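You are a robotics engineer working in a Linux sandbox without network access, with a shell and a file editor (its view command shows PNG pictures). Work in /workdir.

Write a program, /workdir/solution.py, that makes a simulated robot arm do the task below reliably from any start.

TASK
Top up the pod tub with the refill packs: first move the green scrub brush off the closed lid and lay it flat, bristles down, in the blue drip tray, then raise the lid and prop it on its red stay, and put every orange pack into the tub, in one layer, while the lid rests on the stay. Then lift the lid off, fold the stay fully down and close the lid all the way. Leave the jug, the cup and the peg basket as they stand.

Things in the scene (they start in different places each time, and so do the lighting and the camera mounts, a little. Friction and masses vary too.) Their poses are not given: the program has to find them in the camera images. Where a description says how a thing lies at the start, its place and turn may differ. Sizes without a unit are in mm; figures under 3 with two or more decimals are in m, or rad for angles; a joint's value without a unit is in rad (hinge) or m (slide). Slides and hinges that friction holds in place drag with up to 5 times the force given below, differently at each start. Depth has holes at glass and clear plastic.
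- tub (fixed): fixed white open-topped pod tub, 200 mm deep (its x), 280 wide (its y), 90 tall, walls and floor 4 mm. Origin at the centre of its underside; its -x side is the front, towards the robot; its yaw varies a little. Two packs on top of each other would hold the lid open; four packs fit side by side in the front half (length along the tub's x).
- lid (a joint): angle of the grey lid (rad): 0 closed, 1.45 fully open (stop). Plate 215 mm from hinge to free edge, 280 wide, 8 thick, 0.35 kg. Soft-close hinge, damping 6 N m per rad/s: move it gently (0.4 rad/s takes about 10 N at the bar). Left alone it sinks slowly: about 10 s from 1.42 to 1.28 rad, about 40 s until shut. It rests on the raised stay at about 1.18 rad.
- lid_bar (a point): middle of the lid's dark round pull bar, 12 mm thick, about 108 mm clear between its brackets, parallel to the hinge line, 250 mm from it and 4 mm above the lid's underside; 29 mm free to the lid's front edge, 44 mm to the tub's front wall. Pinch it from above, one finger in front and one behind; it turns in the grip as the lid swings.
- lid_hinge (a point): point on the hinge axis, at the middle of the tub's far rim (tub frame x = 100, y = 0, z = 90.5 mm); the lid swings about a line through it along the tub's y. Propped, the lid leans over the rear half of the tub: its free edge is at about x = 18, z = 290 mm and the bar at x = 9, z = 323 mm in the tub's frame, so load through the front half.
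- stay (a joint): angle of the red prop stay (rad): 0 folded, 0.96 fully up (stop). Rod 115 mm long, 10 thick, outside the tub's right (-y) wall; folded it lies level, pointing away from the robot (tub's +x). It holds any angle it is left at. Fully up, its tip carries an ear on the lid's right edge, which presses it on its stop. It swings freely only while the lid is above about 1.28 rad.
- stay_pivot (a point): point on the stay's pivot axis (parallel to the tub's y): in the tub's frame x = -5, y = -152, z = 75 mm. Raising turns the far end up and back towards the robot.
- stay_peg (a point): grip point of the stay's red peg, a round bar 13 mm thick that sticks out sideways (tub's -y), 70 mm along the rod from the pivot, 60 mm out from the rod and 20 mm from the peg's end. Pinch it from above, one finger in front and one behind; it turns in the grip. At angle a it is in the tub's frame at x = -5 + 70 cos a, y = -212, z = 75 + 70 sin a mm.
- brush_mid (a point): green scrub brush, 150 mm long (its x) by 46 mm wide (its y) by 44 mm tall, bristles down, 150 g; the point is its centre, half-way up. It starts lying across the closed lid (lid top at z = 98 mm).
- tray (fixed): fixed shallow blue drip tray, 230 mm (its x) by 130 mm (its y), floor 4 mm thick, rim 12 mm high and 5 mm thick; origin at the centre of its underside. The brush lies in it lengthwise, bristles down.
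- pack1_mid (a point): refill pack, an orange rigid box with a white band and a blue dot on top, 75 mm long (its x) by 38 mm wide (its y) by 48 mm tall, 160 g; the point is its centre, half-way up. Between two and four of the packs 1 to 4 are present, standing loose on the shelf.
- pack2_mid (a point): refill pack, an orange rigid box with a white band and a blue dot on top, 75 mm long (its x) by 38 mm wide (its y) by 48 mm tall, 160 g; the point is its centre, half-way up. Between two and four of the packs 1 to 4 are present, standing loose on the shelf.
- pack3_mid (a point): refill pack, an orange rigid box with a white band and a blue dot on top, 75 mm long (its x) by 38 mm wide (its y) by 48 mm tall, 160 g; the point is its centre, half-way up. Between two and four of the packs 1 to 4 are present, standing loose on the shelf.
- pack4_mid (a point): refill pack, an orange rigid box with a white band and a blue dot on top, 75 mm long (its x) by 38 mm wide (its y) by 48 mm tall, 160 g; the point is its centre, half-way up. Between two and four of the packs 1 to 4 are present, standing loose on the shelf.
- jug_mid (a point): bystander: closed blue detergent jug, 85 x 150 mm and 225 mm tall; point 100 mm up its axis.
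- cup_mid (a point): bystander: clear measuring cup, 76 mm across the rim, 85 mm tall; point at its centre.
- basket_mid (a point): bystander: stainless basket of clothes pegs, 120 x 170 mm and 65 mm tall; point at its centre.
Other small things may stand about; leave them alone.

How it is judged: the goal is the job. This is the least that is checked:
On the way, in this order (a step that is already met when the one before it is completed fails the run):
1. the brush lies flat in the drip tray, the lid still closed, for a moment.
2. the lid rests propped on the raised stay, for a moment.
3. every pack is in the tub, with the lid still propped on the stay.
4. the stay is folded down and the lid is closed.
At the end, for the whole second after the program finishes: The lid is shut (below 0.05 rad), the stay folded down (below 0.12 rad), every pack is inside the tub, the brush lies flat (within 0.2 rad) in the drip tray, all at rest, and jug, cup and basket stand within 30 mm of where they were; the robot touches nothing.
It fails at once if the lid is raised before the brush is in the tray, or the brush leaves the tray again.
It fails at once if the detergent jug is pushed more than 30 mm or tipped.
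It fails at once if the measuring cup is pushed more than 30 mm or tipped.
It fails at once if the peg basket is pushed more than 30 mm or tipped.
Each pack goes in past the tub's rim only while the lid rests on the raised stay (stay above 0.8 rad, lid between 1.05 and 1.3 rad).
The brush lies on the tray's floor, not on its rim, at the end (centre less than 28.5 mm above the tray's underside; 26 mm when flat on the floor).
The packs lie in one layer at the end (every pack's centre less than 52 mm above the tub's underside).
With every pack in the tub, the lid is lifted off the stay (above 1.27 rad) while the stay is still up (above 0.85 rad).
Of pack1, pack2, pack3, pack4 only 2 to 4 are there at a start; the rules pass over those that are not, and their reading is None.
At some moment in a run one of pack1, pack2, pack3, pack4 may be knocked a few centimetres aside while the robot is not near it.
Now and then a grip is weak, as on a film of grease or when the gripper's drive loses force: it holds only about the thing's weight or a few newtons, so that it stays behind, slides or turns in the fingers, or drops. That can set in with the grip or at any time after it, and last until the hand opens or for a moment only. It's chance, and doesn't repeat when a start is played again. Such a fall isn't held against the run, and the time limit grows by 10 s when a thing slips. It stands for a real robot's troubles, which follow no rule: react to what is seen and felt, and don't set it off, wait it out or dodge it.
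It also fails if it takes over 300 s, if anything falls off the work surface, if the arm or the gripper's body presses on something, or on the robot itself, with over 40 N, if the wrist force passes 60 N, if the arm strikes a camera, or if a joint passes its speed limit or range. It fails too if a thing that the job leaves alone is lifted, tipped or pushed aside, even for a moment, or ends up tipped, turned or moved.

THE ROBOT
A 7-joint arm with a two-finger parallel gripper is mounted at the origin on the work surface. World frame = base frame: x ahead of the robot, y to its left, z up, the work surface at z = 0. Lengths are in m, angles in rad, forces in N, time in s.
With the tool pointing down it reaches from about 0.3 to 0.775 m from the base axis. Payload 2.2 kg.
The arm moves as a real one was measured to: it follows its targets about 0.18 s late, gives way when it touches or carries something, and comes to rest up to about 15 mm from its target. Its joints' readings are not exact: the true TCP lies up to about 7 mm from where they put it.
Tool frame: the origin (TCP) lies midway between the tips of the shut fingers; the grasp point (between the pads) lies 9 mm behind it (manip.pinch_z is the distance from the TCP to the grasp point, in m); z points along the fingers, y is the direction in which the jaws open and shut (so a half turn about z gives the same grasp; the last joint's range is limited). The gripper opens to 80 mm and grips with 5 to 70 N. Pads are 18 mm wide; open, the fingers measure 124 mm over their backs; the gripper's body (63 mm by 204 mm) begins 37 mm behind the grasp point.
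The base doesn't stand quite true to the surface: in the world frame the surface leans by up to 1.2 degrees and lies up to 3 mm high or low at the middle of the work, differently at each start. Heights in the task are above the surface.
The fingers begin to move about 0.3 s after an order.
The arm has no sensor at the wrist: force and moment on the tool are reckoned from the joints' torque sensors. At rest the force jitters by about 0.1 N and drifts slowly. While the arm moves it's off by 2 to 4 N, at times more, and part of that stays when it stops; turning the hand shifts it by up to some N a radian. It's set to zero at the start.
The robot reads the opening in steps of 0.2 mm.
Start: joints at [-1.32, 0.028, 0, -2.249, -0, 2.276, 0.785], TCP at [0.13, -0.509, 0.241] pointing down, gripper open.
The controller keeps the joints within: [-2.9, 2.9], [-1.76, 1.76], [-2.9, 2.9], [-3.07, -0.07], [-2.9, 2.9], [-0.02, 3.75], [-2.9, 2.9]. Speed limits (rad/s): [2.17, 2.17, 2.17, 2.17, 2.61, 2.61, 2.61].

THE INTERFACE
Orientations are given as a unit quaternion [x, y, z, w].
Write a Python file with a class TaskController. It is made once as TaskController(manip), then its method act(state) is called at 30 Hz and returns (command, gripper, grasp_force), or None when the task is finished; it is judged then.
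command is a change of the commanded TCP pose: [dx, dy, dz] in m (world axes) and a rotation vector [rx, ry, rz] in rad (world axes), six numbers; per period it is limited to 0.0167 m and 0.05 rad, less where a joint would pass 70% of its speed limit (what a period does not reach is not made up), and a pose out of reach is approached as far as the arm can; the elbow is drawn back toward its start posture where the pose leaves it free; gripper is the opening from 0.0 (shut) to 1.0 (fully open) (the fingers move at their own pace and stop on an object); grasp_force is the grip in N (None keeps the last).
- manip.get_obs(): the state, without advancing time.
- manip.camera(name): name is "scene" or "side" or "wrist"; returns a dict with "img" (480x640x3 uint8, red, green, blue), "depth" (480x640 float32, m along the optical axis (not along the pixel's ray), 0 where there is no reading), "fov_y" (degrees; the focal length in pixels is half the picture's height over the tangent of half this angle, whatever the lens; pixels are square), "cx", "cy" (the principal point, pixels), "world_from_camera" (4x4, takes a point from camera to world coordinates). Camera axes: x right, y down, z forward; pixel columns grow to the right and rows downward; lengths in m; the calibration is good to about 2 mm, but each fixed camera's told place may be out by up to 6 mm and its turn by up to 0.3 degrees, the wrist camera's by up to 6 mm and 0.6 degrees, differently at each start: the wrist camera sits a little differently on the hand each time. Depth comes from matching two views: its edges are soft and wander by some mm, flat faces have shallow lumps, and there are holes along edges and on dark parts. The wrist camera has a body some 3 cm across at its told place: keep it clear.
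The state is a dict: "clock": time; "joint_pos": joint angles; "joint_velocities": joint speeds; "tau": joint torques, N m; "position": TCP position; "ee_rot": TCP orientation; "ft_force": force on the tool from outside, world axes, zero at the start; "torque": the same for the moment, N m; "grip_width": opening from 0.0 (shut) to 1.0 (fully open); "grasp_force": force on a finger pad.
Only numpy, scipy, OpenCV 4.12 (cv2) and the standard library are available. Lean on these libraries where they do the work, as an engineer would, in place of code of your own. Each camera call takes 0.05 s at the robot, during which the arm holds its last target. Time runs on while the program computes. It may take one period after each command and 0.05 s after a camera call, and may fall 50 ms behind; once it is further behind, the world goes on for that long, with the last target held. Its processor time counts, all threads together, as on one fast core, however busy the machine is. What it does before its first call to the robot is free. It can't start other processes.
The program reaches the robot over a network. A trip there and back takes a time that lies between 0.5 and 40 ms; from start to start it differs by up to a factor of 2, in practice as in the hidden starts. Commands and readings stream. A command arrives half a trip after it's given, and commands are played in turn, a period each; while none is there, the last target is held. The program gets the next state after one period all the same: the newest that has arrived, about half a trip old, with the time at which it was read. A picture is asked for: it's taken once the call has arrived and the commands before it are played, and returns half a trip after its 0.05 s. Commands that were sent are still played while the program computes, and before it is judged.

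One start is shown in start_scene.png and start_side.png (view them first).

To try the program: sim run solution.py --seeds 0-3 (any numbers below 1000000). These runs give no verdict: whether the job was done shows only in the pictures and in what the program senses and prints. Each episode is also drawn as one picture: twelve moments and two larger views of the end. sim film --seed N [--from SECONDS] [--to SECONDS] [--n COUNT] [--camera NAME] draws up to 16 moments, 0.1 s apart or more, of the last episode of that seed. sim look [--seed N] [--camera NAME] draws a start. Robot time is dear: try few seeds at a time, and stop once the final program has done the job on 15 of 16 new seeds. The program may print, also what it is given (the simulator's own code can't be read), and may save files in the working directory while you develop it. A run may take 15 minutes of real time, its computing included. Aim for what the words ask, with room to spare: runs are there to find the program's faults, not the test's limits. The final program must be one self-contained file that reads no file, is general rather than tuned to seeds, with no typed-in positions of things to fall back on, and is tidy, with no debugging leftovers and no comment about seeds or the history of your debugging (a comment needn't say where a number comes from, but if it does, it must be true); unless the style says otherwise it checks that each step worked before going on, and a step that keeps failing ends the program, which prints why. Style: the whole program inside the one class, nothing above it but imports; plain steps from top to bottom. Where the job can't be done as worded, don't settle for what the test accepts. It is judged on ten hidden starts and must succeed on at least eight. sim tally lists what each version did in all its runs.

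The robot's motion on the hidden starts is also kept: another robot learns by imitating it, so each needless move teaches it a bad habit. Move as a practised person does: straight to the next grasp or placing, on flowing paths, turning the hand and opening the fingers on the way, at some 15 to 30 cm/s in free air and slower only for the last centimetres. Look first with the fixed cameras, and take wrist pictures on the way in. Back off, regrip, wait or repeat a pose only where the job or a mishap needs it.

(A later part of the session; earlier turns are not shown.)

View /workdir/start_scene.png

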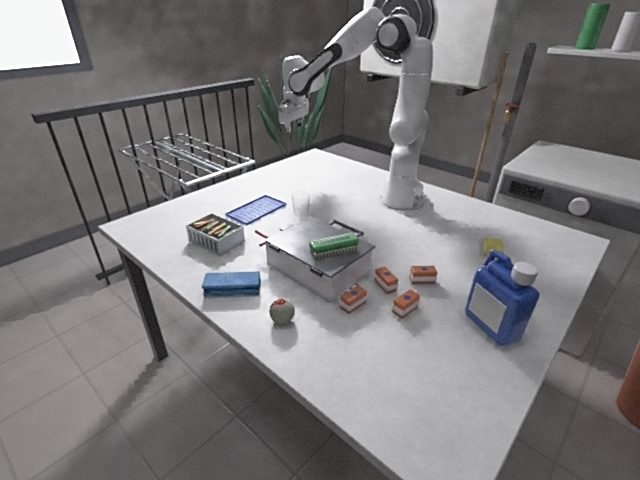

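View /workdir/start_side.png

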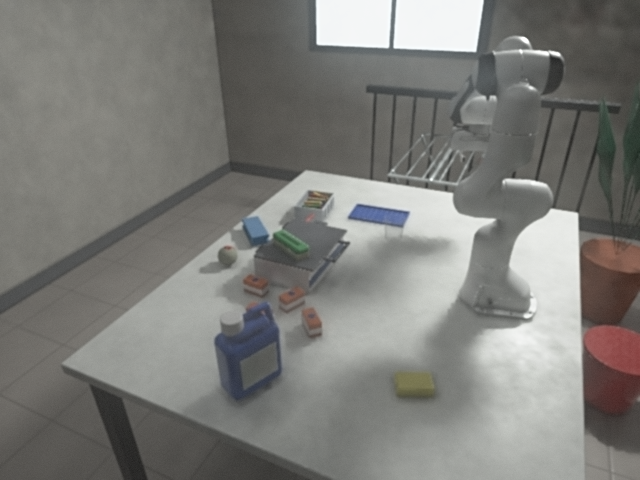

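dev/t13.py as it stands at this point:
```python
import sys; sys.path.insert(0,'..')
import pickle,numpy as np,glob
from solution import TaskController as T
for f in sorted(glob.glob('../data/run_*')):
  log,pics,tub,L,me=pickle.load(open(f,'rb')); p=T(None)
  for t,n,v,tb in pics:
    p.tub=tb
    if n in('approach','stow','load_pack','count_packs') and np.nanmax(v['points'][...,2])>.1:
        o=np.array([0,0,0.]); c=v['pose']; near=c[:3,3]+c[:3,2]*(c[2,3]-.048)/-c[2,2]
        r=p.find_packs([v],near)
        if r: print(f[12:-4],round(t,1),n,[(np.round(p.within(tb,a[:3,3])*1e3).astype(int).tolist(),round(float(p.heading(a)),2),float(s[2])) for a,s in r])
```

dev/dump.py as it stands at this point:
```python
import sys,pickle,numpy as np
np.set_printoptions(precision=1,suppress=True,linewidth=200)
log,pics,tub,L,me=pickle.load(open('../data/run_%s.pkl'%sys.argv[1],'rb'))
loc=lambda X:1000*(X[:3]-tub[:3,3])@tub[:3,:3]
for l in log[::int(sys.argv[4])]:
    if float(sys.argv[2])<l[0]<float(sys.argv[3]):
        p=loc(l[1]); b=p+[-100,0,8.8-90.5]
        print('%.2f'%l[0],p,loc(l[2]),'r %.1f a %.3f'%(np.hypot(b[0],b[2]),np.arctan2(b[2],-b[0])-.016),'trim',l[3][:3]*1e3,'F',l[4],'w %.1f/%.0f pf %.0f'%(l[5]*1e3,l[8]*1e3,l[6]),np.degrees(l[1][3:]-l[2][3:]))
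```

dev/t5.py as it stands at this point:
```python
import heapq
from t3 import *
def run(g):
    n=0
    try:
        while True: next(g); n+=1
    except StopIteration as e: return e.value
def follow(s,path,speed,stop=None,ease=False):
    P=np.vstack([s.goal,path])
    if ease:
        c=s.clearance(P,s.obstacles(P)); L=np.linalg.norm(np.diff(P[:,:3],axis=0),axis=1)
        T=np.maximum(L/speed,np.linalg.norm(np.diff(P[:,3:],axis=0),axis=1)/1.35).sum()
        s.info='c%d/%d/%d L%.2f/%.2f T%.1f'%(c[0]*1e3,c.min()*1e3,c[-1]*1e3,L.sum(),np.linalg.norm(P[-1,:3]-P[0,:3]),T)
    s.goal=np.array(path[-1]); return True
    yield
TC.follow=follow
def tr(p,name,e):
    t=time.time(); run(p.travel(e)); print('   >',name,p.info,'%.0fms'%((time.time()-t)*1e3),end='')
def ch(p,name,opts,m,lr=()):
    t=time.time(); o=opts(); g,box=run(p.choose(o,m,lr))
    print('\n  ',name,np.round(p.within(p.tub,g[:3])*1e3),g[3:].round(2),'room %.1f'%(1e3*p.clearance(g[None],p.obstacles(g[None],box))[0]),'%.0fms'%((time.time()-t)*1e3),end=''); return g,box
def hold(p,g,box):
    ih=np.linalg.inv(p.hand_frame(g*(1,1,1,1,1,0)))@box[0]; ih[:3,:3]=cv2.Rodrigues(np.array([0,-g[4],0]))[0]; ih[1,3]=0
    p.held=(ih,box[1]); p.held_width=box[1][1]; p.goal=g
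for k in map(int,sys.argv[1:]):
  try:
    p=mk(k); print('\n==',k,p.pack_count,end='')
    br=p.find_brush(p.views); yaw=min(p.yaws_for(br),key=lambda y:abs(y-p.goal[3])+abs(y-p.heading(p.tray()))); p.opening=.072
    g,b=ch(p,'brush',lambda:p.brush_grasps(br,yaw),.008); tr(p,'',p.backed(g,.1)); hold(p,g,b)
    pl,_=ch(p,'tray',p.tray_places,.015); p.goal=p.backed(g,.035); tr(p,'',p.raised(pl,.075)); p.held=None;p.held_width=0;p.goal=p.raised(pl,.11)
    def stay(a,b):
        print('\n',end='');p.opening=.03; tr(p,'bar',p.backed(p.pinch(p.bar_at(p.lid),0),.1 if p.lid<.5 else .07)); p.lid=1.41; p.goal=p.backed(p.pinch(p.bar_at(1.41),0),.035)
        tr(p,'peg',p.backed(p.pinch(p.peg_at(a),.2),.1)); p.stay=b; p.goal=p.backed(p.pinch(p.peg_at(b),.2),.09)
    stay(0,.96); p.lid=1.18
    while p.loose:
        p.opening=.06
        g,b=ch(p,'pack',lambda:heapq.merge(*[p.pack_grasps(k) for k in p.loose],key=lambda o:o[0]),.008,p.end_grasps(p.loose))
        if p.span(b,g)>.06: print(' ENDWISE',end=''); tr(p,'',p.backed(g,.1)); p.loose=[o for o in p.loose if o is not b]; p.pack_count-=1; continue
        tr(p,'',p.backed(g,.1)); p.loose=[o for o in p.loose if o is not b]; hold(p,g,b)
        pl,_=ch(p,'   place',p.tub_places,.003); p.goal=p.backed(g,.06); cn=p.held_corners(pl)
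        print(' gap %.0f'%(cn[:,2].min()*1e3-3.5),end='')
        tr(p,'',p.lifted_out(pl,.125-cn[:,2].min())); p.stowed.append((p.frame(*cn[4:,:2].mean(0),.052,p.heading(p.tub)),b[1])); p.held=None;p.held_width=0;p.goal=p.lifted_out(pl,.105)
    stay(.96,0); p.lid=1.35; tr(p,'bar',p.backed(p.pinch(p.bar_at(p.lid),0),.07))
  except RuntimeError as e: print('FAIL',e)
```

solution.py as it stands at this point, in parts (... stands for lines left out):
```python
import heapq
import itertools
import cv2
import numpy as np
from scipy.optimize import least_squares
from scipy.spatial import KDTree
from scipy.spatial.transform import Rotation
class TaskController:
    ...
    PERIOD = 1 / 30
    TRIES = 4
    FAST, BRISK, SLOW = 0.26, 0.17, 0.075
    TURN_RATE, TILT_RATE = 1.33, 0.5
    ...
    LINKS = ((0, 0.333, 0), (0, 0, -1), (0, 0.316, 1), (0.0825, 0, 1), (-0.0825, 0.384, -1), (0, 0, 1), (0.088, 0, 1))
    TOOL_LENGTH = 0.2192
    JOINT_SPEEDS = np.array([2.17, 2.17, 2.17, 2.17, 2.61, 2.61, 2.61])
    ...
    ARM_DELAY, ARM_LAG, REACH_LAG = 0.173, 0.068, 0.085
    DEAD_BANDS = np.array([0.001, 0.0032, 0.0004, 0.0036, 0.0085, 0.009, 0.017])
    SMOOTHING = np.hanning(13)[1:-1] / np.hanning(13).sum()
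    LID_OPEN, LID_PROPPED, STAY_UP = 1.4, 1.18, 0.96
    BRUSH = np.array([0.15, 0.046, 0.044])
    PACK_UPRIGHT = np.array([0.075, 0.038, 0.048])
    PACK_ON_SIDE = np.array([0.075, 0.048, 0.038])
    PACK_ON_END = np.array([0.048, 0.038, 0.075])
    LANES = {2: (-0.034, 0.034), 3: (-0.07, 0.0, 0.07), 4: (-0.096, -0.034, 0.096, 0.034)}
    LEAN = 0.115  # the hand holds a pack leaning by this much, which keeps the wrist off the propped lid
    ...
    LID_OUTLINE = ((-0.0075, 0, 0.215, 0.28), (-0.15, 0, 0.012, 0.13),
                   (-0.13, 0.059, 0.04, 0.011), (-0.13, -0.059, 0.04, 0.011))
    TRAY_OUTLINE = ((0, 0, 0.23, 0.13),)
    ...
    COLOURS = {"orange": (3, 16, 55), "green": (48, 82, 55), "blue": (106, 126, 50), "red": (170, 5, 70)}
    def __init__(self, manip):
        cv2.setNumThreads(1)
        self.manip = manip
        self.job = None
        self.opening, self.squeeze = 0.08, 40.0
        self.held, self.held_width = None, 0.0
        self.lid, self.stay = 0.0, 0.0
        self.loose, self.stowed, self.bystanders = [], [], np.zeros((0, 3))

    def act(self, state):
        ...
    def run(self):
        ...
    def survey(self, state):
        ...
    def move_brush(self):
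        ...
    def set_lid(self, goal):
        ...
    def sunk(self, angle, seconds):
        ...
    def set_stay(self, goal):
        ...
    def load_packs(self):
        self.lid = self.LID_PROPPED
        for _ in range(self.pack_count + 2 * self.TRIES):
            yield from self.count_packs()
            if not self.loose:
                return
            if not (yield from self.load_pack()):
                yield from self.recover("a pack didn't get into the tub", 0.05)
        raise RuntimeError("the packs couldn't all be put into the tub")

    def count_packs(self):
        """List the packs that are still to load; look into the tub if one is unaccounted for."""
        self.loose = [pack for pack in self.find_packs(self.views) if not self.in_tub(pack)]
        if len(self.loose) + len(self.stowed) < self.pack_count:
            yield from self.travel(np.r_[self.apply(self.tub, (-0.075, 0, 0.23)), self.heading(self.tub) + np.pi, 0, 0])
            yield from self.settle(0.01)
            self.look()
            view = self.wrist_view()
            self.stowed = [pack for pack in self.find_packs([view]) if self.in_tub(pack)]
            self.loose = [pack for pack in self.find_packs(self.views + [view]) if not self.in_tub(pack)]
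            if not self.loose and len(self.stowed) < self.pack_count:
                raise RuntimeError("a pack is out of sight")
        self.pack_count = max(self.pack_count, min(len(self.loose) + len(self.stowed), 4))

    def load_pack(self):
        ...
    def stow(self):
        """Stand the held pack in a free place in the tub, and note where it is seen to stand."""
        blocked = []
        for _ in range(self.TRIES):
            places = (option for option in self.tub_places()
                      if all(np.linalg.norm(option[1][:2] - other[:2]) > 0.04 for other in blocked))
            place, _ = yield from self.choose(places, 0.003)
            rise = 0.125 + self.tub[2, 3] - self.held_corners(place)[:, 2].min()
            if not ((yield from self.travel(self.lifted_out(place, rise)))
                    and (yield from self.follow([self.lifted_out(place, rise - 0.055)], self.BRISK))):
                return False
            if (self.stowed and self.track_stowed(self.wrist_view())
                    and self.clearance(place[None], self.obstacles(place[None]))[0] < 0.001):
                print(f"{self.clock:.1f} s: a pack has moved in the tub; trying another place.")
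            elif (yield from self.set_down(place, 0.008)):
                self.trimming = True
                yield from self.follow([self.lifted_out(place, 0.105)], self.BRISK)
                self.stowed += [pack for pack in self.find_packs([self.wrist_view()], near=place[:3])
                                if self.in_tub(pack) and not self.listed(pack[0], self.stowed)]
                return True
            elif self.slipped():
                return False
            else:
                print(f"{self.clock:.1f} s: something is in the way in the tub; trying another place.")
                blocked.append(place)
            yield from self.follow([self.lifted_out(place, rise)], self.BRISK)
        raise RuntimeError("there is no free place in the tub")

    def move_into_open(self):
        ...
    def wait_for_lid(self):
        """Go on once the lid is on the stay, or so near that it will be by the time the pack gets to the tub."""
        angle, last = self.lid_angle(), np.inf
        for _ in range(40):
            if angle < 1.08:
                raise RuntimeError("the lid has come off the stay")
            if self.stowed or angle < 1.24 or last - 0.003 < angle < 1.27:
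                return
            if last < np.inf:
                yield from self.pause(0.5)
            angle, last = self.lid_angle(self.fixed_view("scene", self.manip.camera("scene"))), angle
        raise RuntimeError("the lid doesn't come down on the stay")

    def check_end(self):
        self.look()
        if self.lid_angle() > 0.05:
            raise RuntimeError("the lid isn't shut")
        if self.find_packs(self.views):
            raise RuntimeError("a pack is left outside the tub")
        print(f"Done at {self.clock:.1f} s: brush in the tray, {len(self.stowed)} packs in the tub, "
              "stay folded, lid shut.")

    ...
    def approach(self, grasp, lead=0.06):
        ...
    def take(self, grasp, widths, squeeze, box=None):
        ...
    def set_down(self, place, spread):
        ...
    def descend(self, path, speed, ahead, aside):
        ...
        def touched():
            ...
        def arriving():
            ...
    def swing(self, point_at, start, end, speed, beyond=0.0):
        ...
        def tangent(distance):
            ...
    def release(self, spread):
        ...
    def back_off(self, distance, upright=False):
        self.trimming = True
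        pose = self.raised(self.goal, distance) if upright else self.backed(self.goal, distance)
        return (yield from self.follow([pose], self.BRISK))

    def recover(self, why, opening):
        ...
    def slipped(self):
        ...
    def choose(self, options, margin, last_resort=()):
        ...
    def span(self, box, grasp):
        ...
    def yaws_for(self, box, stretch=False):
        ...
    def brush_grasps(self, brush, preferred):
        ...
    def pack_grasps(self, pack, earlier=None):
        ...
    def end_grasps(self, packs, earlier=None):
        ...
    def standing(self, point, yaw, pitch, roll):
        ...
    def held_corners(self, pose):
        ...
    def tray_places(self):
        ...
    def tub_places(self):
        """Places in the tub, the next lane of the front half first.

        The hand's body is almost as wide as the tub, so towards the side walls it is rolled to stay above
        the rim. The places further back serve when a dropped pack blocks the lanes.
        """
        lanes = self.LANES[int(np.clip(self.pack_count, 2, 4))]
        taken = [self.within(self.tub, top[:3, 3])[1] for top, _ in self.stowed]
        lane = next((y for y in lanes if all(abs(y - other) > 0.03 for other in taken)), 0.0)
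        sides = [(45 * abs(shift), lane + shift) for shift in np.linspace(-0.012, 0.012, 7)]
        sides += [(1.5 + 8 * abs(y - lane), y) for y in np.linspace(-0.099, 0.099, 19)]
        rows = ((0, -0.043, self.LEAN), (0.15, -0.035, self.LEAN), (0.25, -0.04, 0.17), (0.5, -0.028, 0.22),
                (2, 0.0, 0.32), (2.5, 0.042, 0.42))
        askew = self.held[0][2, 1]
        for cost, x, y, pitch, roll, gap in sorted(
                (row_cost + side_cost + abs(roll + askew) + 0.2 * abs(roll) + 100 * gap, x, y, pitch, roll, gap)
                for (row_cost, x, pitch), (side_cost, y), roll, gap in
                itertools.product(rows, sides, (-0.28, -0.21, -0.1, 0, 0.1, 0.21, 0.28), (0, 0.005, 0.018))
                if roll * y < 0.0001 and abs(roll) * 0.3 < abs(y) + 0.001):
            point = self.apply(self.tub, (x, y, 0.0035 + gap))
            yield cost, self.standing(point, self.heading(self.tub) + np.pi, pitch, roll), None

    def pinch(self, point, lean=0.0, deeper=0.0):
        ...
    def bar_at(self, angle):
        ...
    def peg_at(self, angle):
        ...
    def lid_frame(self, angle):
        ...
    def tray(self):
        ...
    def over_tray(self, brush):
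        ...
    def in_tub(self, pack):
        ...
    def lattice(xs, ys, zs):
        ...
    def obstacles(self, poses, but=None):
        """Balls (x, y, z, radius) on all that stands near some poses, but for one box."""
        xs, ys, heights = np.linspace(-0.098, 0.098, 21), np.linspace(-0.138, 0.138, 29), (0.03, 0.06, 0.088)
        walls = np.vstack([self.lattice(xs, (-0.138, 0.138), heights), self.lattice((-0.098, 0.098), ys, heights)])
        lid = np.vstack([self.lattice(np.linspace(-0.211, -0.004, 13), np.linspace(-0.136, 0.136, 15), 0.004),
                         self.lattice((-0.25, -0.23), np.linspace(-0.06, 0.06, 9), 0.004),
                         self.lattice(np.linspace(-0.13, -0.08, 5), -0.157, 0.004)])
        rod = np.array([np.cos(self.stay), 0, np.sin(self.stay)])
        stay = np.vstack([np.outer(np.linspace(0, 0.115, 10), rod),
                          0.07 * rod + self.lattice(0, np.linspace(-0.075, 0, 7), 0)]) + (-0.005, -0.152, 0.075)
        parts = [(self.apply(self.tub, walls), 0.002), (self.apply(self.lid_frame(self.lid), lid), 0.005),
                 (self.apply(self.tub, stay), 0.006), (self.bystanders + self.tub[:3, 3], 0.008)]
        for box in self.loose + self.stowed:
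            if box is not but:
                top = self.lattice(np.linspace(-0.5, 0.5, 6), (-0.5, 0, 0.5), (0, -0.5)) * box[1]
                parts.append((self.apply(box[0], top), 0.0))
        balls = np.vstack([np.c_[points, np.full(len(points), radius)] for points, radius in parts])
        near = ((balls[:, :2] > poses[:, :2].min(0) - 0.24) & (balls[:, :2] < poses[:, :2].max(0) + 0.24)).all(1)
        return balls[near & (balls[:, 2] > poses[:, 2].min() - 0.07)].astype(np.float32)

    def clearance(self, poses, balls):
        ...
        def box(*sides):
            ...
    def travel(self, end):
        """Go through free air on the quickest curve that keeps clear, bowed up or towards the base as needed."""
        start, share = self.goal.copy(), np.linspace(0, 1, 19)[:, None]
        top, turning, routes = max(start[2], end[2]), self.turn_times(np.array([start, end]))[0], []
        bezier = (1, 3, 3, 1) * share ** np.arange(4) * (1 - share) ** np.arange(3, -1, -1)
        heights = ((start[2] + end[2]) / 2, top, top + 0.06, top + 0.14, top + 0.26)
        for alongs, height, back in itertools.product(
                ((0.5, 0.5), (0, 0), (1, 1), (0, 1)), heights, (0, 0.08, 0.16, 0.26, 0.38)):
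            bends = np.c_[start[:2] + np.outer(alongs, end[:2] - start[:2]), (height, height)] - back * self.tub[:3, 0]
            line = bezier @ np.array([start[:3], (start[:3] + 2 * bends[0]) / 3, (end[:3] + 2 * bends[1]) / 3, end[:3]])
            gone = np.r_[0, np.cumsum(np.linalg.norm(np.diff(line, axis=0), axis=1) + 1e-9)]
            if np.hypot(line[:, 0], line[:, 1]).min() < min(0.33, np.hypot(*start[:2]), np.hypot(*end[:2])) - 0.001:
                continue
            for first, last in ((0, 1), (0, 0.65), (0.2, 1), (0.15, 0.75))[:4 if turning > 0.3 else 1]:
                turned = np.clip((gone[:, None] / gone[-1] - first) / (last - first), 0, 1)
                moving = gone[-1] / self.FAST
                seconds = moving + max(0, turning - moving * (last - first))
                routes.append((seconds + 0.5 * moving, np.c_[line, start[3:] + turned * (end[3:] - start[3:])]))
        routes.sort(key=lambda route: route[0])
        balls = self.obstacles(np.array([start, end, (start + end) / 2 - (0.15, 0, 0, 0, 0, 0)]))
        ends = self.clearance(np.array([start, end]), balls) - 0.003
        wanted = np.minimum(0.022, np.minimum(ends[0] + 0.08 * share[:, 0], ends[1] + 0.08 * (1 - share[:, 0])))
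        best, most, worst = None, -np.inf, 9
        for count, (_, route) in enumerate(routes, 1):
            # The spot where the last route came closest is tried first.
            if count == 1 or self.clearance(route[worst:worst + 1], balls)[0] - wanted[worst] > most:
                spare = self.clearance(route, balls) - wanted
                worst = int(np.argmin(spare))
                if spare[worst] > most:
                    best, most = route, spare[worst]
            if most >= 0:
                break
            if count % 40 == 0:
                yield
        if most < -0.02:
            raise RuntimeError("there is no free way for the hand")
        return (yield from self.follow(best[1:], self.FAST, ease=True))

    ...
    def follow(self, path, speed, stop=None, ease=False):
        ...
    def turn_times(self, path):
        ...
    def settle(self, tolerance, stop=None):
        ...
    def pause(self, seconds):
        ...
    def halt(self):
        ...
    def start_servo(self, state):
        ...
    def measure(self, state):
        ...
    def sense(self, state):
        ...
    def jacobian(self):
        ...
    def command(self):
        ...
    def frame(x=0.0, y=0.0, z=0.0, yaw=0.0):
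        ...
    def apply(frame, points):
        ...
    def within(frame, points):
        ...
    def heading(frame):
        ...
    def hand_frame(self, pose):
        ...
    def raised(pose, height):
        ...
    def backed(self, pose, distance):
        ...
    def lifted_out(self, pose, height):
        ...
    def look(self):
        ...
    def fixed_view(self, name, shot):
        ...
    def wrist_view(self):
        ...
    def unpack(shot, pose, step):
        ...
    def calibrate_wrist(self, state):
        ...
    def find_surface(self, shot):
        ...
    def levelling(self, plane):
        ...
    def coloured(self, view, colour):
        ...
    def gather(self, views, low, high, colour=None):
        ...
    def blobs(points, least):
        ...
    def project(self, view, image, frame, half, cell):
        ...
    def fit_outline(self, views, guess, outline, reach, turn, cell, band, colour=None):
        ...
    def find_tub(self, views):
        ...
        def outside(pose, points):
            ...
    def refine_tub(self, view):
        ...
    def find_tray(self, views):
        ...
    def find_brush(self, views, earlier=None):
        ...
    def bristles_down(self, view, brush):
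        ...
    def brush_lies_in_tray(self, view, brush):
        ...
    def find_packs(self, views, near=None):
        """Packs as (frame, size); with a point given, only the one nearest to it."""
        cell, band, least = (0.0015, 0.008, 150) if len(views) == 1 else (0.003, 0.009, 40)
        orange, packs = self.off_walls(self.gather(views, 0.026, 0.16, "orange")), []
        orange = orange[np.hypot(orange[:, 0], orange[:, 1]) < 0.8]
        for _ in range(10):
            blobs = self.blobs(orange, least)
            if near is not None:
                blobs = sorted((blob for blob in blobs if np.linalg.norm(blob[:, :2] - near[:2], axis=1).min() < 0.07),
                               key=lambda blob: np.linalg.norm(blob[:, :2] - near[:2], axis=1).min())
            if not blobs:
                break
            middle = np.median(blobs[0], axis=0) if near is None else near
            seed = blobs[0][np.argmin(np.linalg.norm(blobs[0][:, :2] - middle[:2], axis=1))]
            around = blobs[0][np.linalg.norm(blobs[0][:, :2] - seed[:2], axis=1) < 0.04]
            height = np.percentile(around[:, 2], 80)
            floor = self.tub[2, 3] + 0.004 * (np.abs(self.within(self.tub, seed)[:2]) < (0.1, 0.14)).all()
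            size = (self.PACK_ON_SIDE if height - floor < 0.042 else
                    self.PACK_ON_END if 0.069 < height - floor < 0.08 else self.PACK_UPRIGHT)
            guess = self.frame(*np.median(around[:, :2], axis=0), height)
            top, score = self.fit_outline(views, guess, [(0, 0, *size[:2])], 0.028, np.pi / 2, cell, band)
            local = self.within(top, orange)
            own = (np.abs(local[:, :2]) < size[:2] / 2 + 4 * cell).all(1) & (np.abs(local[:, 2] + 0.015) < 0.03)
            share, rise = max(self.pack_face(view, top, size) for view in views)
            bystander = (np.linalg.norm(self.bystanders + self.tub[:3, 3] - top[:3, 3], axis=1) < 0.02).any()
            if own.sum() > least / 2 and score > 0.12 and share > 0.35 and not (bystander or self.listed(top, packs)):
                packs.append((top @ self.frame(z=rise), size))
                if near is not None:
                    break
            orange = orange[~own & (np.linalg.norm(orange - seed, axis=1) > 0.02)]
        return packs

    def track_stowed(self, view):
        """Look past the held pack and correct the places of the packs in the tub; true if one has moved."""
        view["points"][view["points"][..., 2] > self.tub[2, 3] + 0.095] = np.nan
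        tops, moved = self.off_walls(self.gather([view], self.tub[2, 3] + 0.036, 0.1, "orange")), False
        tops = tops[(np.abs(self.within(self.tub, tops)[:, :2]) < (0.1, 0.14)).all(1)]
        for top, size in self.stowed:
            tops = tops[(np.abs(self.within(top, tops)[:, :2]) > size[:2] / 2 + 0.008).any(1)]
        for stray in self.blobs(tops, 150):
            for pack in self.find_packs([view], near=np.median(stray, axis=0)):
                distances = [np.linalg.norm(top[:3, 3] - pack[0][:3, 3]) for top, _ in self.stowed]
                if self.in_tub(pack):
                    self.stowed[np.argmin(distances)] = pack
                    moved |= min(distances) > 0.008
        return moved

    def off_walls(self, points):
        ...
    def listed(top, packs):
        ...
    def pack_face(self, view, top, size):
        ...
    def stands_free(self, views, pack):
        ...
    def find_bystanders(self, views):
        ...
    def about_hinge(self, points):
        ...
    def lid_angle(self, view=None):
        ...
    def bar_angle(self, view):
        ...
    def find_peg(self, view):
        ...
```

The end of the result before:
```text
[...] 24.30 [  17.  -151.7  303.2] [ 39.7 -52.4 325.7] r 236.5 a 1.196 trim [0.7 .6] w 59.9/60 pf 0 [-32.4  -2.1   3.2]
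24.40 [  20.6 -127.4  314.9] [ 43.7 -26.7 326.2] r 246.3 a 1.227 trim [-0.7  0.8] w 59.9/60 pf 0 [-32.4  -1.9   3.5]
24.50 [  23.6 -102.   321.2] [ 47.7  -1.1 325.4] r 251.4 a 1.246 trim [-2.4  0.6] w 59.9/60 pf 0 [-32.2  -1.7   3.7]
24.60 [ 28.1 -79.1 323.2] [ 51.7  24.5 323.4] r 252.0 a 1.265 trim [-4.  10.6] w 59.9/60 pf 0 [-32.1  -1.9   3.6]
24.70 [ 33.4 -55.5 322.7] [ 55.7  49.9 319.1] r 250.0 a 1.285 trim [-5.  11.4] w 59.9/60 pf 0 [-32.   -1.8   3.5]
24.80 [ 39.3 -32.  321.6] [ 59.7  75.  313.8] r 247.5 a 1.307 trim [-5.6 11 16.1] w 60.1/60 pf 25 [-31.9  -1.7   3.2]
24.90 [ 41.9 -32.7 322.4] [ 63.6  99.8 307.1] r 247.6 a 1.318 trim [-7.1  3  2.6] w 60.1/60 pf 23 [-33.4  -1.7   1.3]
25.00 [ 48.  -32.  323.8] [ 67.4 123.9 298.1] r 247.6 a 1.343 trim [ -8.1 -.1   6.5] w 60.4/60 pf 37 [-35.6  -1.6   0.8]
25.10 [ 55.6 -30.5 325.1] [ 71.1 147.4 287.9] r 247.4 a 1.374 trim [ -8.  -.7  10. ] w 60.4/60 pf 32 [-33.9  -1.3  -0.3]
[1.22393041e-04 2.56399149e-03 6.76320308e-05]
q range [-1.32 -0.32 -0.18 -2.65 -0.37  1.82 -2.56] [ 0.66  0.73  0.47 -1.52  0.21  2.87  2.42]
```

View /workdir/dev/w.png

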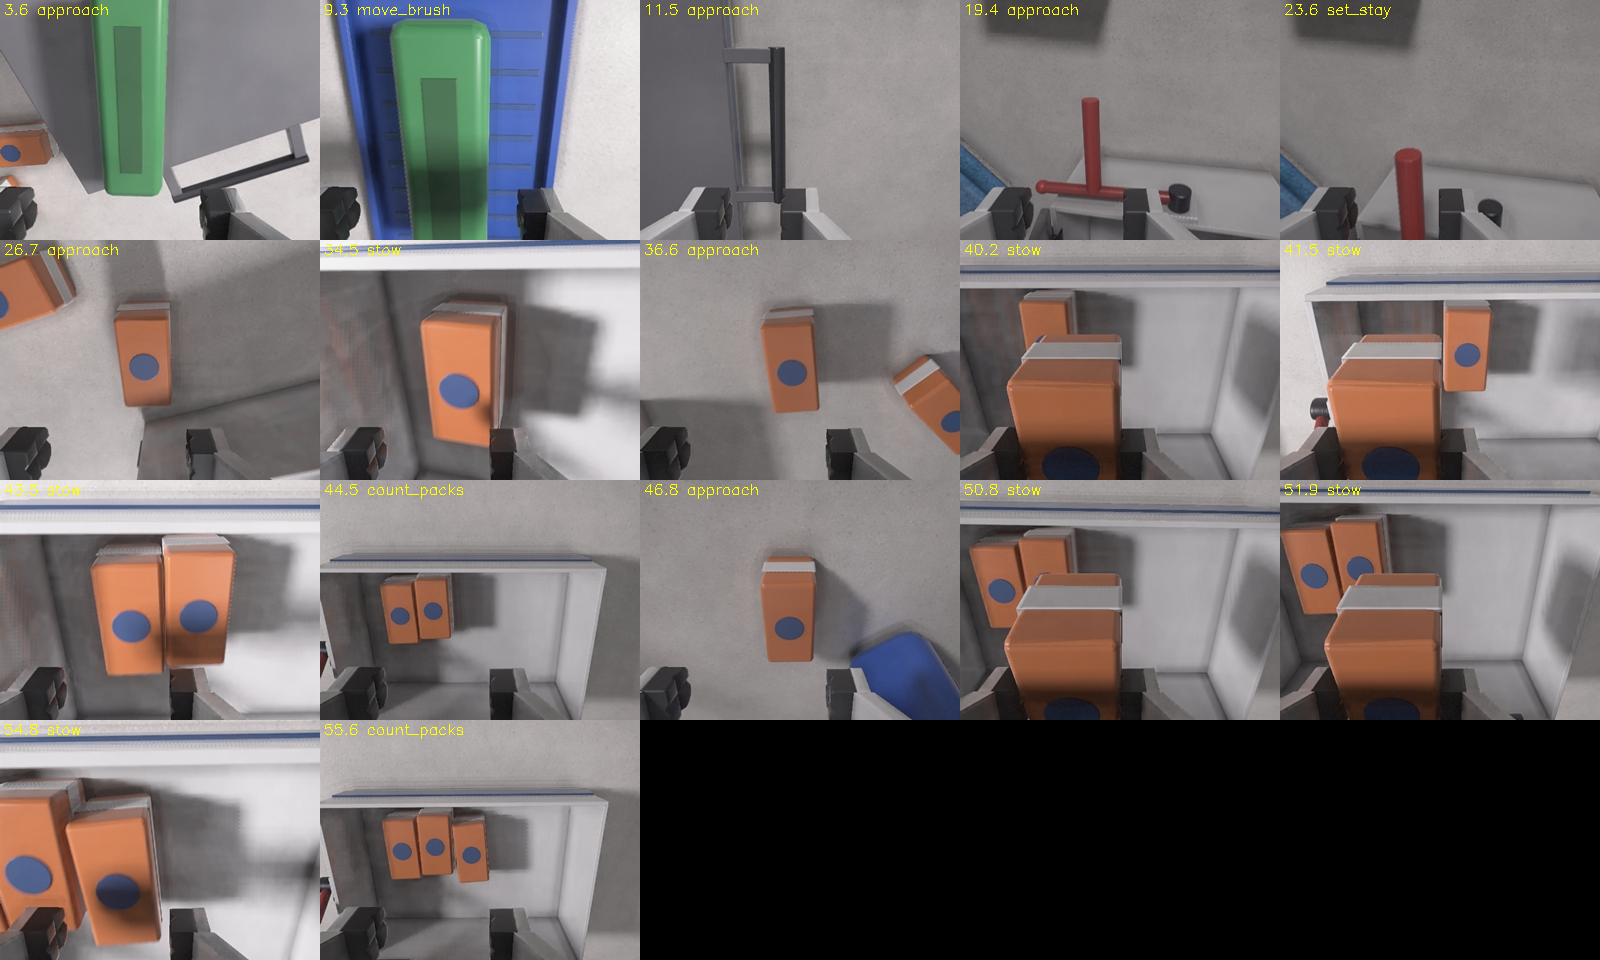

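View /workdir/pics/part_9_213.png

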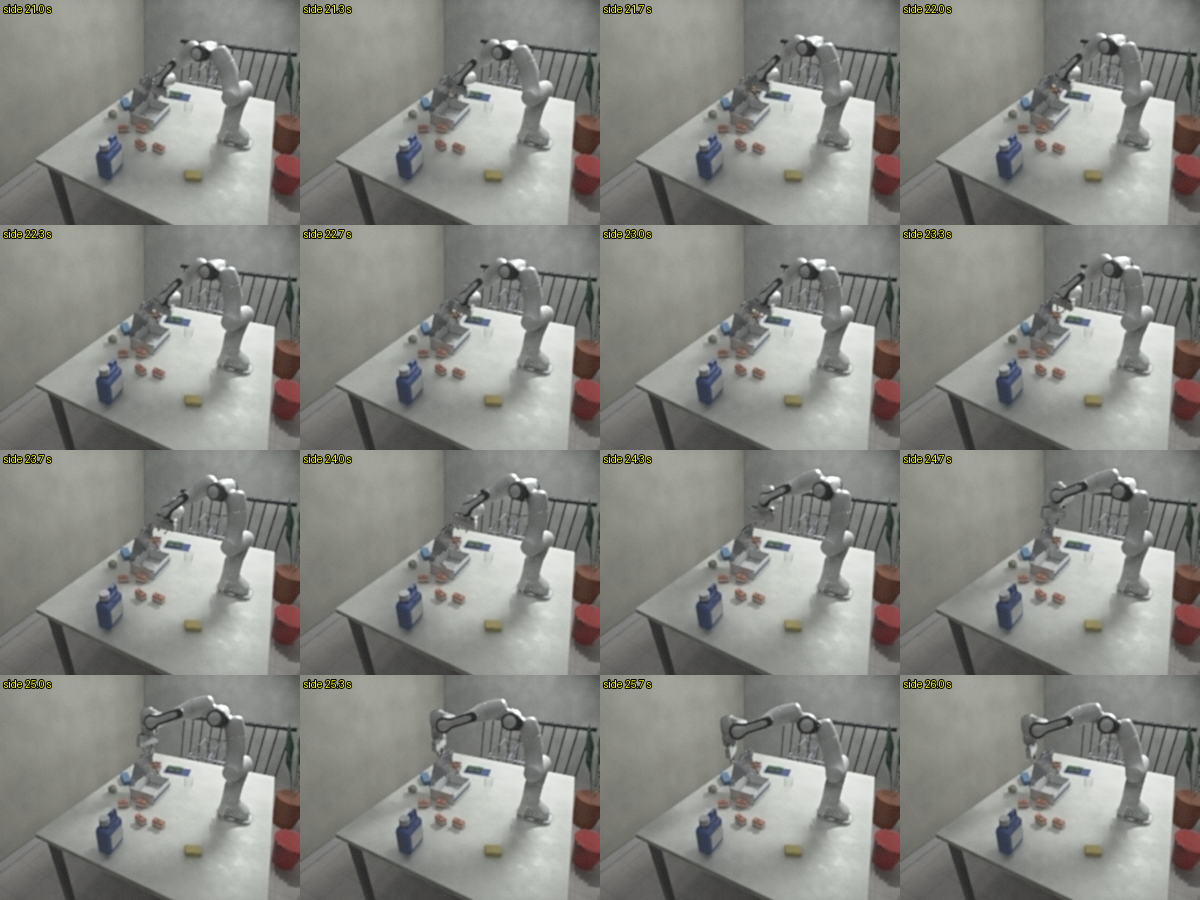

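```bash
cd /workdir/dev && cat > e.py <<'E'
exec(open('ed.py').read())
r('''        self.lid = self.LID_PROPPED
        for _ in range(self.pack_count + 2 * self.TRIES):
            yield from self.count_packs()
''','''        for _ in range(self.pack_count + 2 * self.TRIES):
            if self.lid > self.LID_PROPPED:
                self.lid = self.lid_angle()
            yield from self.count_packs()
''')
r('''last - 0.003 < angle < 1.27:
                return
''','''last - 0.003 < angle < 1.27:
                self.lid = self.LID_PROPPED
                return
''')
r('''        parts = [(self.apply(self.tub, walls), 0.002), (self.apply(self.lid_frame(self.lid), lid), 0.005),
                 (self.apply(self.tub, stay), 0.006), (self.bystanders + self.tub[:3, 3], 0.008)]
''','''        parts = [(self.apply(self.tub, walls), 0.002), (self.apply(self.tub, stay), 0.006),
                 (self.bystanders + self.tub[:3, 3], 0.008)]
        parts += [(self.apply(self.lid_frame(angle), lid), 0.005) for angle in {self.lid, self.sunk(self.lid, 5)}]
''')
r('''        """Balls (x, y, z, radius) on all that stands near some poses, but for one box."""''','''        """Balls (x, y, z, radius) on all near some poses but one box, and on where a sinking lid will soon be."""''')
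r("(1.5 + 8 * abs(y - lane), y)","(1.5 + 5 * abs(y - lane), y)")
r("(2, 0.0, 0.32), (2.5, 0.042, 0.42))","(3, 0.0, 0.32), (3.5, 0.042, 0.42))")
r("+ 100 * gap","+ 150 * gap")
r('''        orange = orange[np.hypot(orange[:, 0], orange[:, 1]) < 0.8]
''','''        orange = orange[np.hypot(orange[:, 0], orange[:, 1]) < 0.8]
        # Packs that touch share one outline; close up, the blue dots in the middle of their tops tell them apart.
        dots = [np.median(blob, axis=0) for blob in self.blobs(self.gather(views, 0.04, 0.11, "blue"), 60)
                if len(views) == 1 and np.ptp(blob, axis=0).max() < 0.03]
''')
between('''            seed = blobs[0][np.argmin''','''            local = self.within(top, orange)''','''            dot = min((dot for dot in dots if (np.linalg.norm(blobs[0] - dot, axis=1) < 0.017).sum() > 30
                       and (near is None or np.linalg.norm(dot[:2] - near[:2]) < 0.036)),
                      key=lambda dot: np.linalg.norm(dot[:2] - middle[:2]), default=None)
            seed = blobs[0][np.argmin(np.linalg.norm(blobs[0][:, :2] - middle[:2], axis=1))] if dot is None else dot
            around = blobs[0][np.linalg.norm(blobs[0][:, :2] - seed[:2], axis=1) < 0.04]
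            height = np.percentile(around[:, 2], 80)
            floor = self.tub[2, 3] + 0.004 * (np.abs(self.within(self.tub, seed)[:2]) < (0.1, 0.14)).all()
            size = (self.PACK_ON_SIDE if height - floor < 0.042 else
                    self.PACK_ON_END if 0.069 < height - floor < 0.08 else self.PACK_UPRIGHT)
            guess, reach = ((*np.median(around[:, :2], axis=0), height), 0.028) if dot is None else (dot, 0.005)
            top, score = self.fit_outline(views, self.frame(*guess), [(0, 0, *size[:2])], reach, np.pi / 2, cell, band)
''')
r('''            if not self.loose and len(self.stowed) < self.pack_count:''','''            if not self.loose and max(len(self.stowed), self.delivered) < self.pack_count:''')
r('''        self.lid, self.stay = 0.0, 0.0
''','''        self.lid, self.stay, self.delivered = 0.0, 0.0, 0
''')
r('''                self.trimming = True
                yield from self.follow([self.lifted_out(place, 0.105)]''','''                self.trimming, self.delivered = True, self.delivered + 1
                yield from self.follow([self.lifted_out(place, 0.105)]''')
r("{len(self.stowed)} packs in the tub","{self.pack_count} packs in the tub")
save()
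E
python3 e.py; python3 t13.py > wb.out; python3 - <<'E'
import re,ast
L=lambda f:{tuple(l.split()[:3]):ast.literal_eval(l.split(' ',3)[3])[0] for l in open(f)}
a,b=L('wa.out'),L('wb.out')
for k in sorted(set(a)|set(b)):
    if k not in a or k not in b: print(k,a.get(k),b.get(k))
    elif max(abs(x-y) for x,y in zip(a[k][0],b[k][0]))>1 or abs((a[k][1]-b[k][1]+1.57)%3.1416-1.57)>.03: print('D',k,a[k],b[k])
E
cat > t14.py <<'E'
import sys; sys.path.insert(0,'..')
import pickle,numpy as np,glob,time
from solution import TaskController as T
for f in ('5918_330','6032_-619','5660_-881','6165_366','5836_-267'):
  log,pics,tub,L,me=pickle.load(open('../data/run_%s.pkl'%f,'rb')); p=T(None)
  for t,n,v,tb in pics:
    p.tub=tb
    if t>40 and (f=='5918_330' or t>60):
        t0=time.time(); r=p.find_packs([v])
        if r: print(f,round(t,1),n,'%dms'%((time.time()-t0)*1e3),[(np.round(p.within(tb,a[:3,3])*1e3).astype(int).tolist(),round(float(p.heading(a)-p.heading(tb)),2),float(s[2])) for a,s in r])
E
OMP_NUM_THREADS=1 python3 t14.py;  OMP_NUM_THREADS=1 python3 t9.py > t9.out; grep -E 'r-|FAIL|r[01] ' t9.out; grep -cE 'p0.(32|42)' t9.out; grep -c g18 t9.out
```

```text
('5918_330', '26.7', 'approach') None ([-60, 233, 47], 1.31, 0.048)
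('5918_330', '34.5', 'stow') None ([-33, -66, 52], -0.01, 0.048)
('5918_330', '36.6', 'approach') None ([-143, 310, 48], 0.0, 0.048)
('5918_330', '43.5', 'stow') None ([-37, -71, 51], 0.06, 0.048)
('5918_330', '44.5', 'count_packs') None ([-55, -54, 51], 1.66, 0.048)
('5918_330', '46.8', 'approach') None ([-85, 434, 49], 0.71, 0.048)
('5918_330', '54.8', 'stow') None ([-32, 12, 52], 0.1, 0.048)
('5918_330', '55.6', 'count_packs') None ([-29, 8, 51], 0.09, 0.048)
5918_330 40.2 stow 28ms [([-42, -32, 51], -0.02, 0.048)]
5918_330 41.5 stow 7ms [([-42, -34, 51], -0.02, 0.048)]
5918_330 43.5 stow 67ms [([-43, -32, 51], 0.04, 0.048), ([-37, -71, 51], 0.03, 0.048)]
5918_330 44.5 count_packs 12ms [([-40, -34, 51], 0.02, 0.048), ([-35, -72, 52], 0.04, 0.048)]
5918_330 46.8 approach 9ms [([-85, 434, 49], 0.68, 0.048)]
5918_330 50.8 stow 31ms [([-36, -69, 52], 0.04, 0.048)]
5918_330 51.9 stow 50ms [([-56, -51, 51], -1.47, 0.048)]
5918_330 54.8 stow 44ms [([-39, -25, 52], -0.29, 0.048), ([-32, 12, 52], 0.07, 0.048)]
5918_330 55.6 count_packs 19ms [([-40, -36, 51], -0.01, 0.048), ([-29, 8, 51], 0.06, 0.048), ([-35, -72, 52], 0.01, 0.048)]
6032_-619 64.2 approach 33ms [([-30, -44, 53], -0.01, 0.048), ([9, 81, 50], 0.03, 0.048)]
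6032_-619 75.4 approach 39ms [([11, 80, 49], -0.03, 0.048), ([-26, -106, 53], -0.05, 0.048), ([-30, -45, 52], -0.02, 0.048), ([50, 12, 51], 0.05, 0.048)]
5660_-881 60.8 approach 8ms [([-196, 538, 48], -0.79, 0.048)]
5660_-881 67.3 load_pack 82ms [([-45, 32, 50], -0.01, 0.048), ([-38, 89, 49], -0.0, 0.048)]
5660_-881 71.1 approach 23ms [([-37, 19, 49], -0.03, 0.048), ([-37, -48, 51], -0.0, 0.048), ([-36, -109, 53], -0.06, 0.048), ([-31, 77, 47], 0.01, 0.048)]
5660_-881 76.2 approach 39ms [([-42, -49, 45], -0.03, 0.048), ([-41, -107, 47], -0.1, 0.048)]
5660_-881 82.3 approach 22ms [([-37, 17, 47], -0.03, 0.048), ([-37, -109, 51], -0.02, 0.048), ([-38, -50, 49], -0.02, 0.048), ([-31, 80, 45], -0.05, 0.038)]
6165_366 60.7 stow 48ms [([-39, 31, 52], -0.03, 0.048), ([-33, 95, 51], 0.05, 0.048), ([-40, -32, 53], -0.02, 0.048)]
6165_366 64.6 approach 22ms [([-35, -45, 52], -0.03, 0.048), ([-34, 19, 50], -0.03, 0.048), ([-27, 85, 49], 0.05, 0.048), ([-36, -116, 53], -0.06, 0.048)]
6165_366 69.8 approach 25ms [([-38, -48, 48], 0.02, 0.048)]
6165_366 75.8 approach 21ms [([-36, -47, 51], -0.03, 0.048), ([-37, -116, 52], -0.02, 0.048), ([-33, 18, 49], -0.01, 0.048), ([-27, 84, 48], 0.05, 0.048)]
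5836_-267 62.4 approach 22ms [([-27, 19, 50], 0.01, 0.048), ([-28, -44, 52], 0.01, 0.048), ([-23, 76, 49], 0.07, 0.048), ([-24, -103, 53], -0.08, 0.048)]
5836_-267 67.5 approach 57ms [([-50, -116, 48], 1.32, 0.048), ([-47, -75, 48], -1.48, 0.048)]
5836_-267 73.5 approach 21ms [([-24, -103, 52], -0.05, 0.048), ([-26, 18, 49], -0.01, 0.048), ([-27, -46, 50], -0.01, 0.048), ([-23, 76, 47], -0.01, 0.048)]
K0(-8,-62,-0.4) (-35,11 g0 p0.12 r4 252ms) (-35,88 g0 p0.12 r3 350ms) (-43,-108 g18 p0.12 r0 1007ms)
K0(-3,-67,-0.0) (-35,-0 g0 p0.12 r8 102ms) (-35,77 g0 p0.12 r3 195ms) (-43,44 g0 p0.12 r-3 766ms)
4
19
```

```bash
cd /workdir/dev; cat > t15.py <<'E'
import sys; sys.path.insert(0,'..')
import pickle,numpy as np
np.set_printoptions(precision=3,suppress=True)
from solution import TaskController as T
log,pics,tub,L,me=pickle.load(open('../data/run_5918_330.pkl','rb')); p=T(None)
f=T.fit_outline
def g(s,views,guess,*a):
    top,sc=f(s,views,guess,*a); print('  guess',s.within(s.tub,guess[:3,3]),a[1],'fit',s.within(s.tub,top[:3,3]),'%.2f'%s.heading(top),'score %.2f'%sc,s.pack_face(views[0],top,s.PACK_UPRIGHT)); return top,sc
T.fit_outline=g
for t,n,v,tb in pics:
    p.tub=tb
    if round(t,1) in (50.8,51.9,54.8):
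        o=p.gather([v],.026,.16,'orange')
        print(t,[(len(b),p.within(tb,np.median(b,axis=0)),np.ptp(b,axis=0),(np.linalg.norm(o-np.median(b,axis=0),axis=1)<.017).sum()) for b in p.blobs(p.gather([v],.04,.11,'blue'),20)]); p.find_packs([v])
E
python3 t15.py
```

```text
50.8167 [(841, array([-0.1  ,  0.023,  0.053]), array([0.007, 0.23 , 0.012]), np.int64(0)), (436, array([-0.034, -0.072,  0.053]), array([0.02 , 0.02 , 0.003]), np.int64(609))]
  guess [-0.034 -0.072  0.053] 0.005 fit [-0.036 -0.069  0.053] 0.07 score 0.49 (np.float32(0.65335894), np.float32(-0.00063545344))
  guess [-0.065 -0.029  0.051] 0.028 fit [-0.057 -0.051  0.051] -1.44 score 0.52 (np.float32(0.8199034), np.float32(-0.00032709423))
51.9417 [(828, array([-0.039, -0.064,  0.052]), array([0.031, 0.065, 0.042]), np.int64(799)), (825, array([-0.1  ,  0.024,  0.053]), array([0.006, 0.231, 0.032]), np.int64(0))]
  guess [-0.056 -0.054  0.052] 0.028 fit [-0.056 -0.051  0.052] -1.45 score 0.56 (np.float32(0.8562639), np.float32(-0.0007521269))
  guess [-0.016 -0.068  0.052] 0.028 fit [-0.036 -0.069  0.052] 0.04 score 0.50 (np.float32(0.7801924), np.float32(-0.0007175615))
54.7917 [(1701, array([-0.101,  0.033,  0.054]), array([0.005, 0.121, 0.014]), np.int64(0)), (1239, array([-0.04 , -0.031,  0.052]), array([0.021, 0.022, 0.004]), np.int64(1634)), (985, array([-0.029,  0.012,  0.052]), array([0.021, 0.02 , 0.004]), np.int64(1652))]
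  guess [-0.04  -0.031  0.052] 0.005 fit [-0.039 -0.025  0.052] -0.26 score 0.33 (np.float32(0.63862556), np.float32(-0.00080970937))
  guess [-0.029  0.012  0.052] 0.005 fit [-0.032  0.012  0.052] 0.10 score 0.59 (np.float32(0.8015455), np.float32(-0.0007212613))
  guess [-0.038 -0.014  0.085] 0.028 fit [-0.025  0.013  0.085] -1.54 score 0.18 (np.float32(0.0503914), np.float32(0.0))
```

```bash
cd /workdir/dev && cat > e.py <<'E'
exec(open('ed.py').read())
between('''        # Packs that touch share''','''        for _ in range(10):''','''        dots = self.find_dots(views[0]) if len(views) == 1 else []
''')
r('''    def track_stowed(''','''    def find_dots(self, view):
        """The blue dots in the middle of the packs' tops: close up, they tell packs apart that touch."""
        blue = self.coloured(view, "blue") & (np.abs(view["points"][..., 2] - 0.075) < 0.035)
        labels = cv2.connectedComponents(blue.astype(np.uint8))[1]
        patches = [np.percentile(view["points"][labels == label], (10, 50, 90), axis=0)
                   for label in np.nonzero(np.bincount(labels.ravel()) > 60)[0][1:]]
        return [middle for low, middle, high in patches if (high - low).max() < 0.02]

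    def track_stowed(''')
save()
E
python3 e.py; python3 t13.py > wc.out; diff wb.out wc.out | grep -c '^<'; wc -l wb.out wc.out;  python3 - <<'E'
import re,ast
L=lambda f:{tuple(l.split()[:3]):ast.literal_eval(l.split(' ',3)[3])[0] for l in open(f)}
a,b=L('wa.out'),L('wc.out')
for k in sorted(a):
    if k not in b: print(k,a.get(k),b.get(k))
    elif max(abs(x-y) for x,y in zip(a[k][0],b[k][0]))>1 or abs((a[k][1]-b[k][1]+1.57)%3.1416-1.57)>.03: print('D',k,a[k],b[k])
E
OMP_NUM_THREADS=1 python3 t14.py | head -9
sed -i 's/stay(0,.96); p.lid=1.18/stay(0,.96); p.lid=1.34/; s/pl,_=ch(p,.   place./p.lid=1.18; &/' t5.py; sed -i "s/^        hold//" t5.py; OMP_NUM_THREADS=1 python3 t5.py $(seq 0 59) > t5.out; grep -E 'FAIL|ENDW' t5.out; grep -oE 'room -?[0-9.]+' t5.out | sort -k2 -n | head -5 | xargs; grep -oE 'gap -?[0-9]+' t5.out | sort | uniq -c; grep -E 'c-?[0-9]+/(-[0-9]+|[0-6])/-?[0-9]+' t5.out; grep -A1 'peg' t5.out | grep pack | awk '{print $(NF-3),$(NF-2),$(NF-1),$NF}' | sort -t/ -k2 -n | head -12;  grep peg t5.out | sed -n '1,8p'
```

```text
1
  103 wb.out
  103 wc.out
  206 total
5918_330 40.2 stow 29ms [([-42, -32, 51], -0.02, 0.048)]
5918_330 41.5 stow 8ms [([-42, -34, 51], -0.02, 0.048)]
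5918_330 43.5 stow 63ms [([-43, -32, 51], 0.04, 0.048), ([-37, -71, 51], 0.03, 0.048)]
5918_330 44.5 count_packs 13ms [([-40, -34, 51], 0.02, 0.048), ([-35, -72, 52], 0.04, 0.048)]
5918_330 46.8 approach 8ms [([-85, 434, 49], 0.68, 0.048)]
5918_330 50.8 stow 30ms [([-36, -69, 52], 0.04, 0.048)]
5918_330 51.9 stow 14ms [([-41, -31, 51], 0.02, 0.048), ([-36, -69, 52], 0.02, 0.048)]
5918_330 54.8 stow 43ms [([-39, -25, 52], -0.29, 0.048), ([-32, 12, 52], 0.07, 0.048)]
5918_330 55.6 count_packs 19ms [([-40, -36, 51], -0.01, 0.048), ([-29, 8, 51], 0.06, 0.048), ([-35, -72, 52], 0.01, 0.048)]
   pack [-162.  539.   30.] [ 1.62 -0.55  0.  ] room 12.2 210ms ENDWISE   >  c10/10/65 L0.42/0.42 T1.6 26ms
   pack [-65. 421.  30.] [ 1.57 -0.55  0.  ] room 18.6 226ms ENDWISE   >  c10/10/74 L0.30/0.28 T1.3 41ms
   pack [-161.  585.   25.] [3.96 0.   0.  ] room 11.4 208ms ENDWISE   >  c14/14/30 L0.51/0.51 T2.0 24ms
room 3.0 room 3.0 room 3.1 room 3.1 room 3.1
     15 gap -0
    174 gap 0
      2 gap 5
c39/16/16 L0.65/0.47 T2.5 337ms
c39/20/63 L0.68/0.47 T3.1 501ms
c39/22/110 L0.73/0.63 T2.8 269ms
c39/22/146 L0.69/0.53 T2.7 165ms
c39/22/164 L0.78/0.58 T3.0 188ms
c39/22/69 L0.63/0.46 T2.4 136ms
c39/22/73 L0.67/0.50 T2.7 133ms
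c39/22/81 L0.61/0.48 T3.7 104ms
c39/22/85 L0.59/0.46 T3.0 92ms
c39/22/96 L0.68/0.51 T3.3 125ms
c39/23/106 L0.55/0.50 T2.1 108ms
c39/23/108 L0.72/0.56 T2.8 347ms
   > bar c155/75/86 L0.53/0.53 T2.0 18ms   > peg c23/18/18 L0.36/0.29 T1.4 99ms
   > bar c10/10/58 L0.37/0.25 T3.5 65ms   > peg c23/23/39 L0.30/0.26 T1.2 72ms   > bar c18/18/58 L0.37/0.32 T1.4 75ms
   > bar c137/67/86 L0.41/0.41 T1.6 19ms   > peg c23/18/18 L0.36/0.29 T1.4 96ms
   > bar c10/10/58 L0.39/0.25 T3.5 77ms   > peg c23/23/39 L0.30/0.26 T1.2 67ms   > bar c18/18/58 L0.37/0.32 T1.4 72ms
   > bar c144/70/86 L0.50/0.50 T1.9 19ms   > peg c23/18/18 L0.36/0.29 T1.4 93ms
   > bar c26/26/58 L0.36/0.25 T3.5 67ms   > peg c23/23/39 L0.30/0.26 T1.2 68ms   > bar c18/18/58 L0.37/0.32 T1.4 76ms
   > bar c146/74/86 L0.50/0.50 T1.9 20ms   > peg c23/18/18 L0.36/0.29 T1.4 94ms
   > bar c11/11/58 L0.46/0.25 T3.5 105ms   > peg c23/23/39 L0.30/0.26 T1.2 65ms   > bar c18/18/58 L0.37/0.32 T1.4 72ms
```

```bash
cd /workdir/dev && sed -e "s/        c=s.clearance(P,s.obstacles(P));/        D=np.array([np.interp(np.linspace(0,len(P)-1,100),np.arange(len(P)),q) for q in P.T]).T; c=s.clearance(D,s.obstacles(D)); s.zmax=P[:,2].max(); Q=s.within(s.tub,D[:,:3]); over=((abs(Q[:,1])<.1)\&(Q[:,0]>-.03)\&(Q[:,2]>.28)).any() and abs(Q[-1,1])>.16 and abs(Q[0,1])>.16;/" -e "s/s.info='c%d/s.info=('OVER ' if over else '')+'c%d/" t5.py > t5d.py; OMP_NUM_THREADS=1 python3 t5d.py $(seq 0 59) > t5.out; grep -oE '(OVER )?c-?[0-9]+/-?[0-9]+/-?[0-9]+' t5.out | awk -F'[c/]' '{m=($2<$4?$2:$4); if(m>20)m=20; if($3<m-3 || /OVER/)print}' | xargs
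```

```text
c39/16/81 c39/14/96 c39/14/69 c39/15/63 c39/11/48 c39/15/164 c39/15/78 c39/15/68
```

```bash
cd /workdir/dev && cat > e.py <<'E'
exec(open('ed.py').read())
r('''        start, share = self.goal.copy(), np.linspace(0, 1, 19)[:, None]
''','''        start = self.goal.copy()
        share = np.linspace(0, 1, int(12 + 40 * np.linalg.norm(end[:3] - start[:3])))[:, None]
''')
save()
E
python3 e.py; OMP_NUM_THREADS=1 python3 t5d.py $(seq 0 59) > t5.out; grep FAIL t5.out; grep -oE '(OVER )?c-?[0-9]+/-?[0-9]+/-?[0-9]+' t5.out | awk -F'[c/]' '{m=($2<$4?$2:$4); if(m>20)m=20; if($3<m-3 || /OVER/)print}' | xargs; cd ..;  awk 'length>120{print FNR": "length}' solution.py; sim run solution.py --seeds 211,213,215,216
```

```text
c39/16/63
seed 211: ran (78.18 s, 0.07 s of it while the program computed)
  peaks (forces smoothed over 0.04 s; joint_speed as a share of its limit): {'wrist_N': 18.24, 'joint_speed': 0.65}
  printed:
    5.8 s: the brush isn't in the tray; looking again.
    Done at 76.7 s: brush in the tray, 3 packs in the tub, stay folded, lid shut.
seed 213: ran (80.46 s, 0.23 s of it while the program computed)
  peaks (forces smoothed over 0.04 s; joint_speed as a share of its limit): {'wrist_N': 16.69, 'joint_speed': 0.6}
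  printed:
    Done at 79.0 s: brush in the tray, 4 packs in the tub, stay folded, lid shut.
seed 215: ran (56.78 s, 0.23 s of it while the program computed)
  peaks (forces smoothed over 0.04 s; joint_speed as a share of its limit): {'wrist_N': 15.77, 'joint_speed': 0.7}
  printed:
    52.7 s: a pack didn't get into the tub; looking again.
    Stopped at 55.2 s: a pack is out of sight.
seed 216: ran (76.21 s, 0.22 s of it while the program computed)
  peaks (forces smoothed over 0.04 s; joint_speed as a share of its limit): {'wrist_N': 15.78, 'joint_speed': 0.7}
  printed:
    28.1 s: a pack didn't get into the tub; looking again.
    Done at 74.7 s: brush in the tray, 3 packs in the tub, stay folded, lid shut.
seed 211 drawn, picture: /workdir/pics/film_100_211.png
seed 213 drawn, picture: /workdir/pics/film_100_213.png
seed 215 drawn, picture: /workdir/pics/film_100_215.png
seed 216 drawn, picture: /workdir/pics/film_100_216.png
4 run
```

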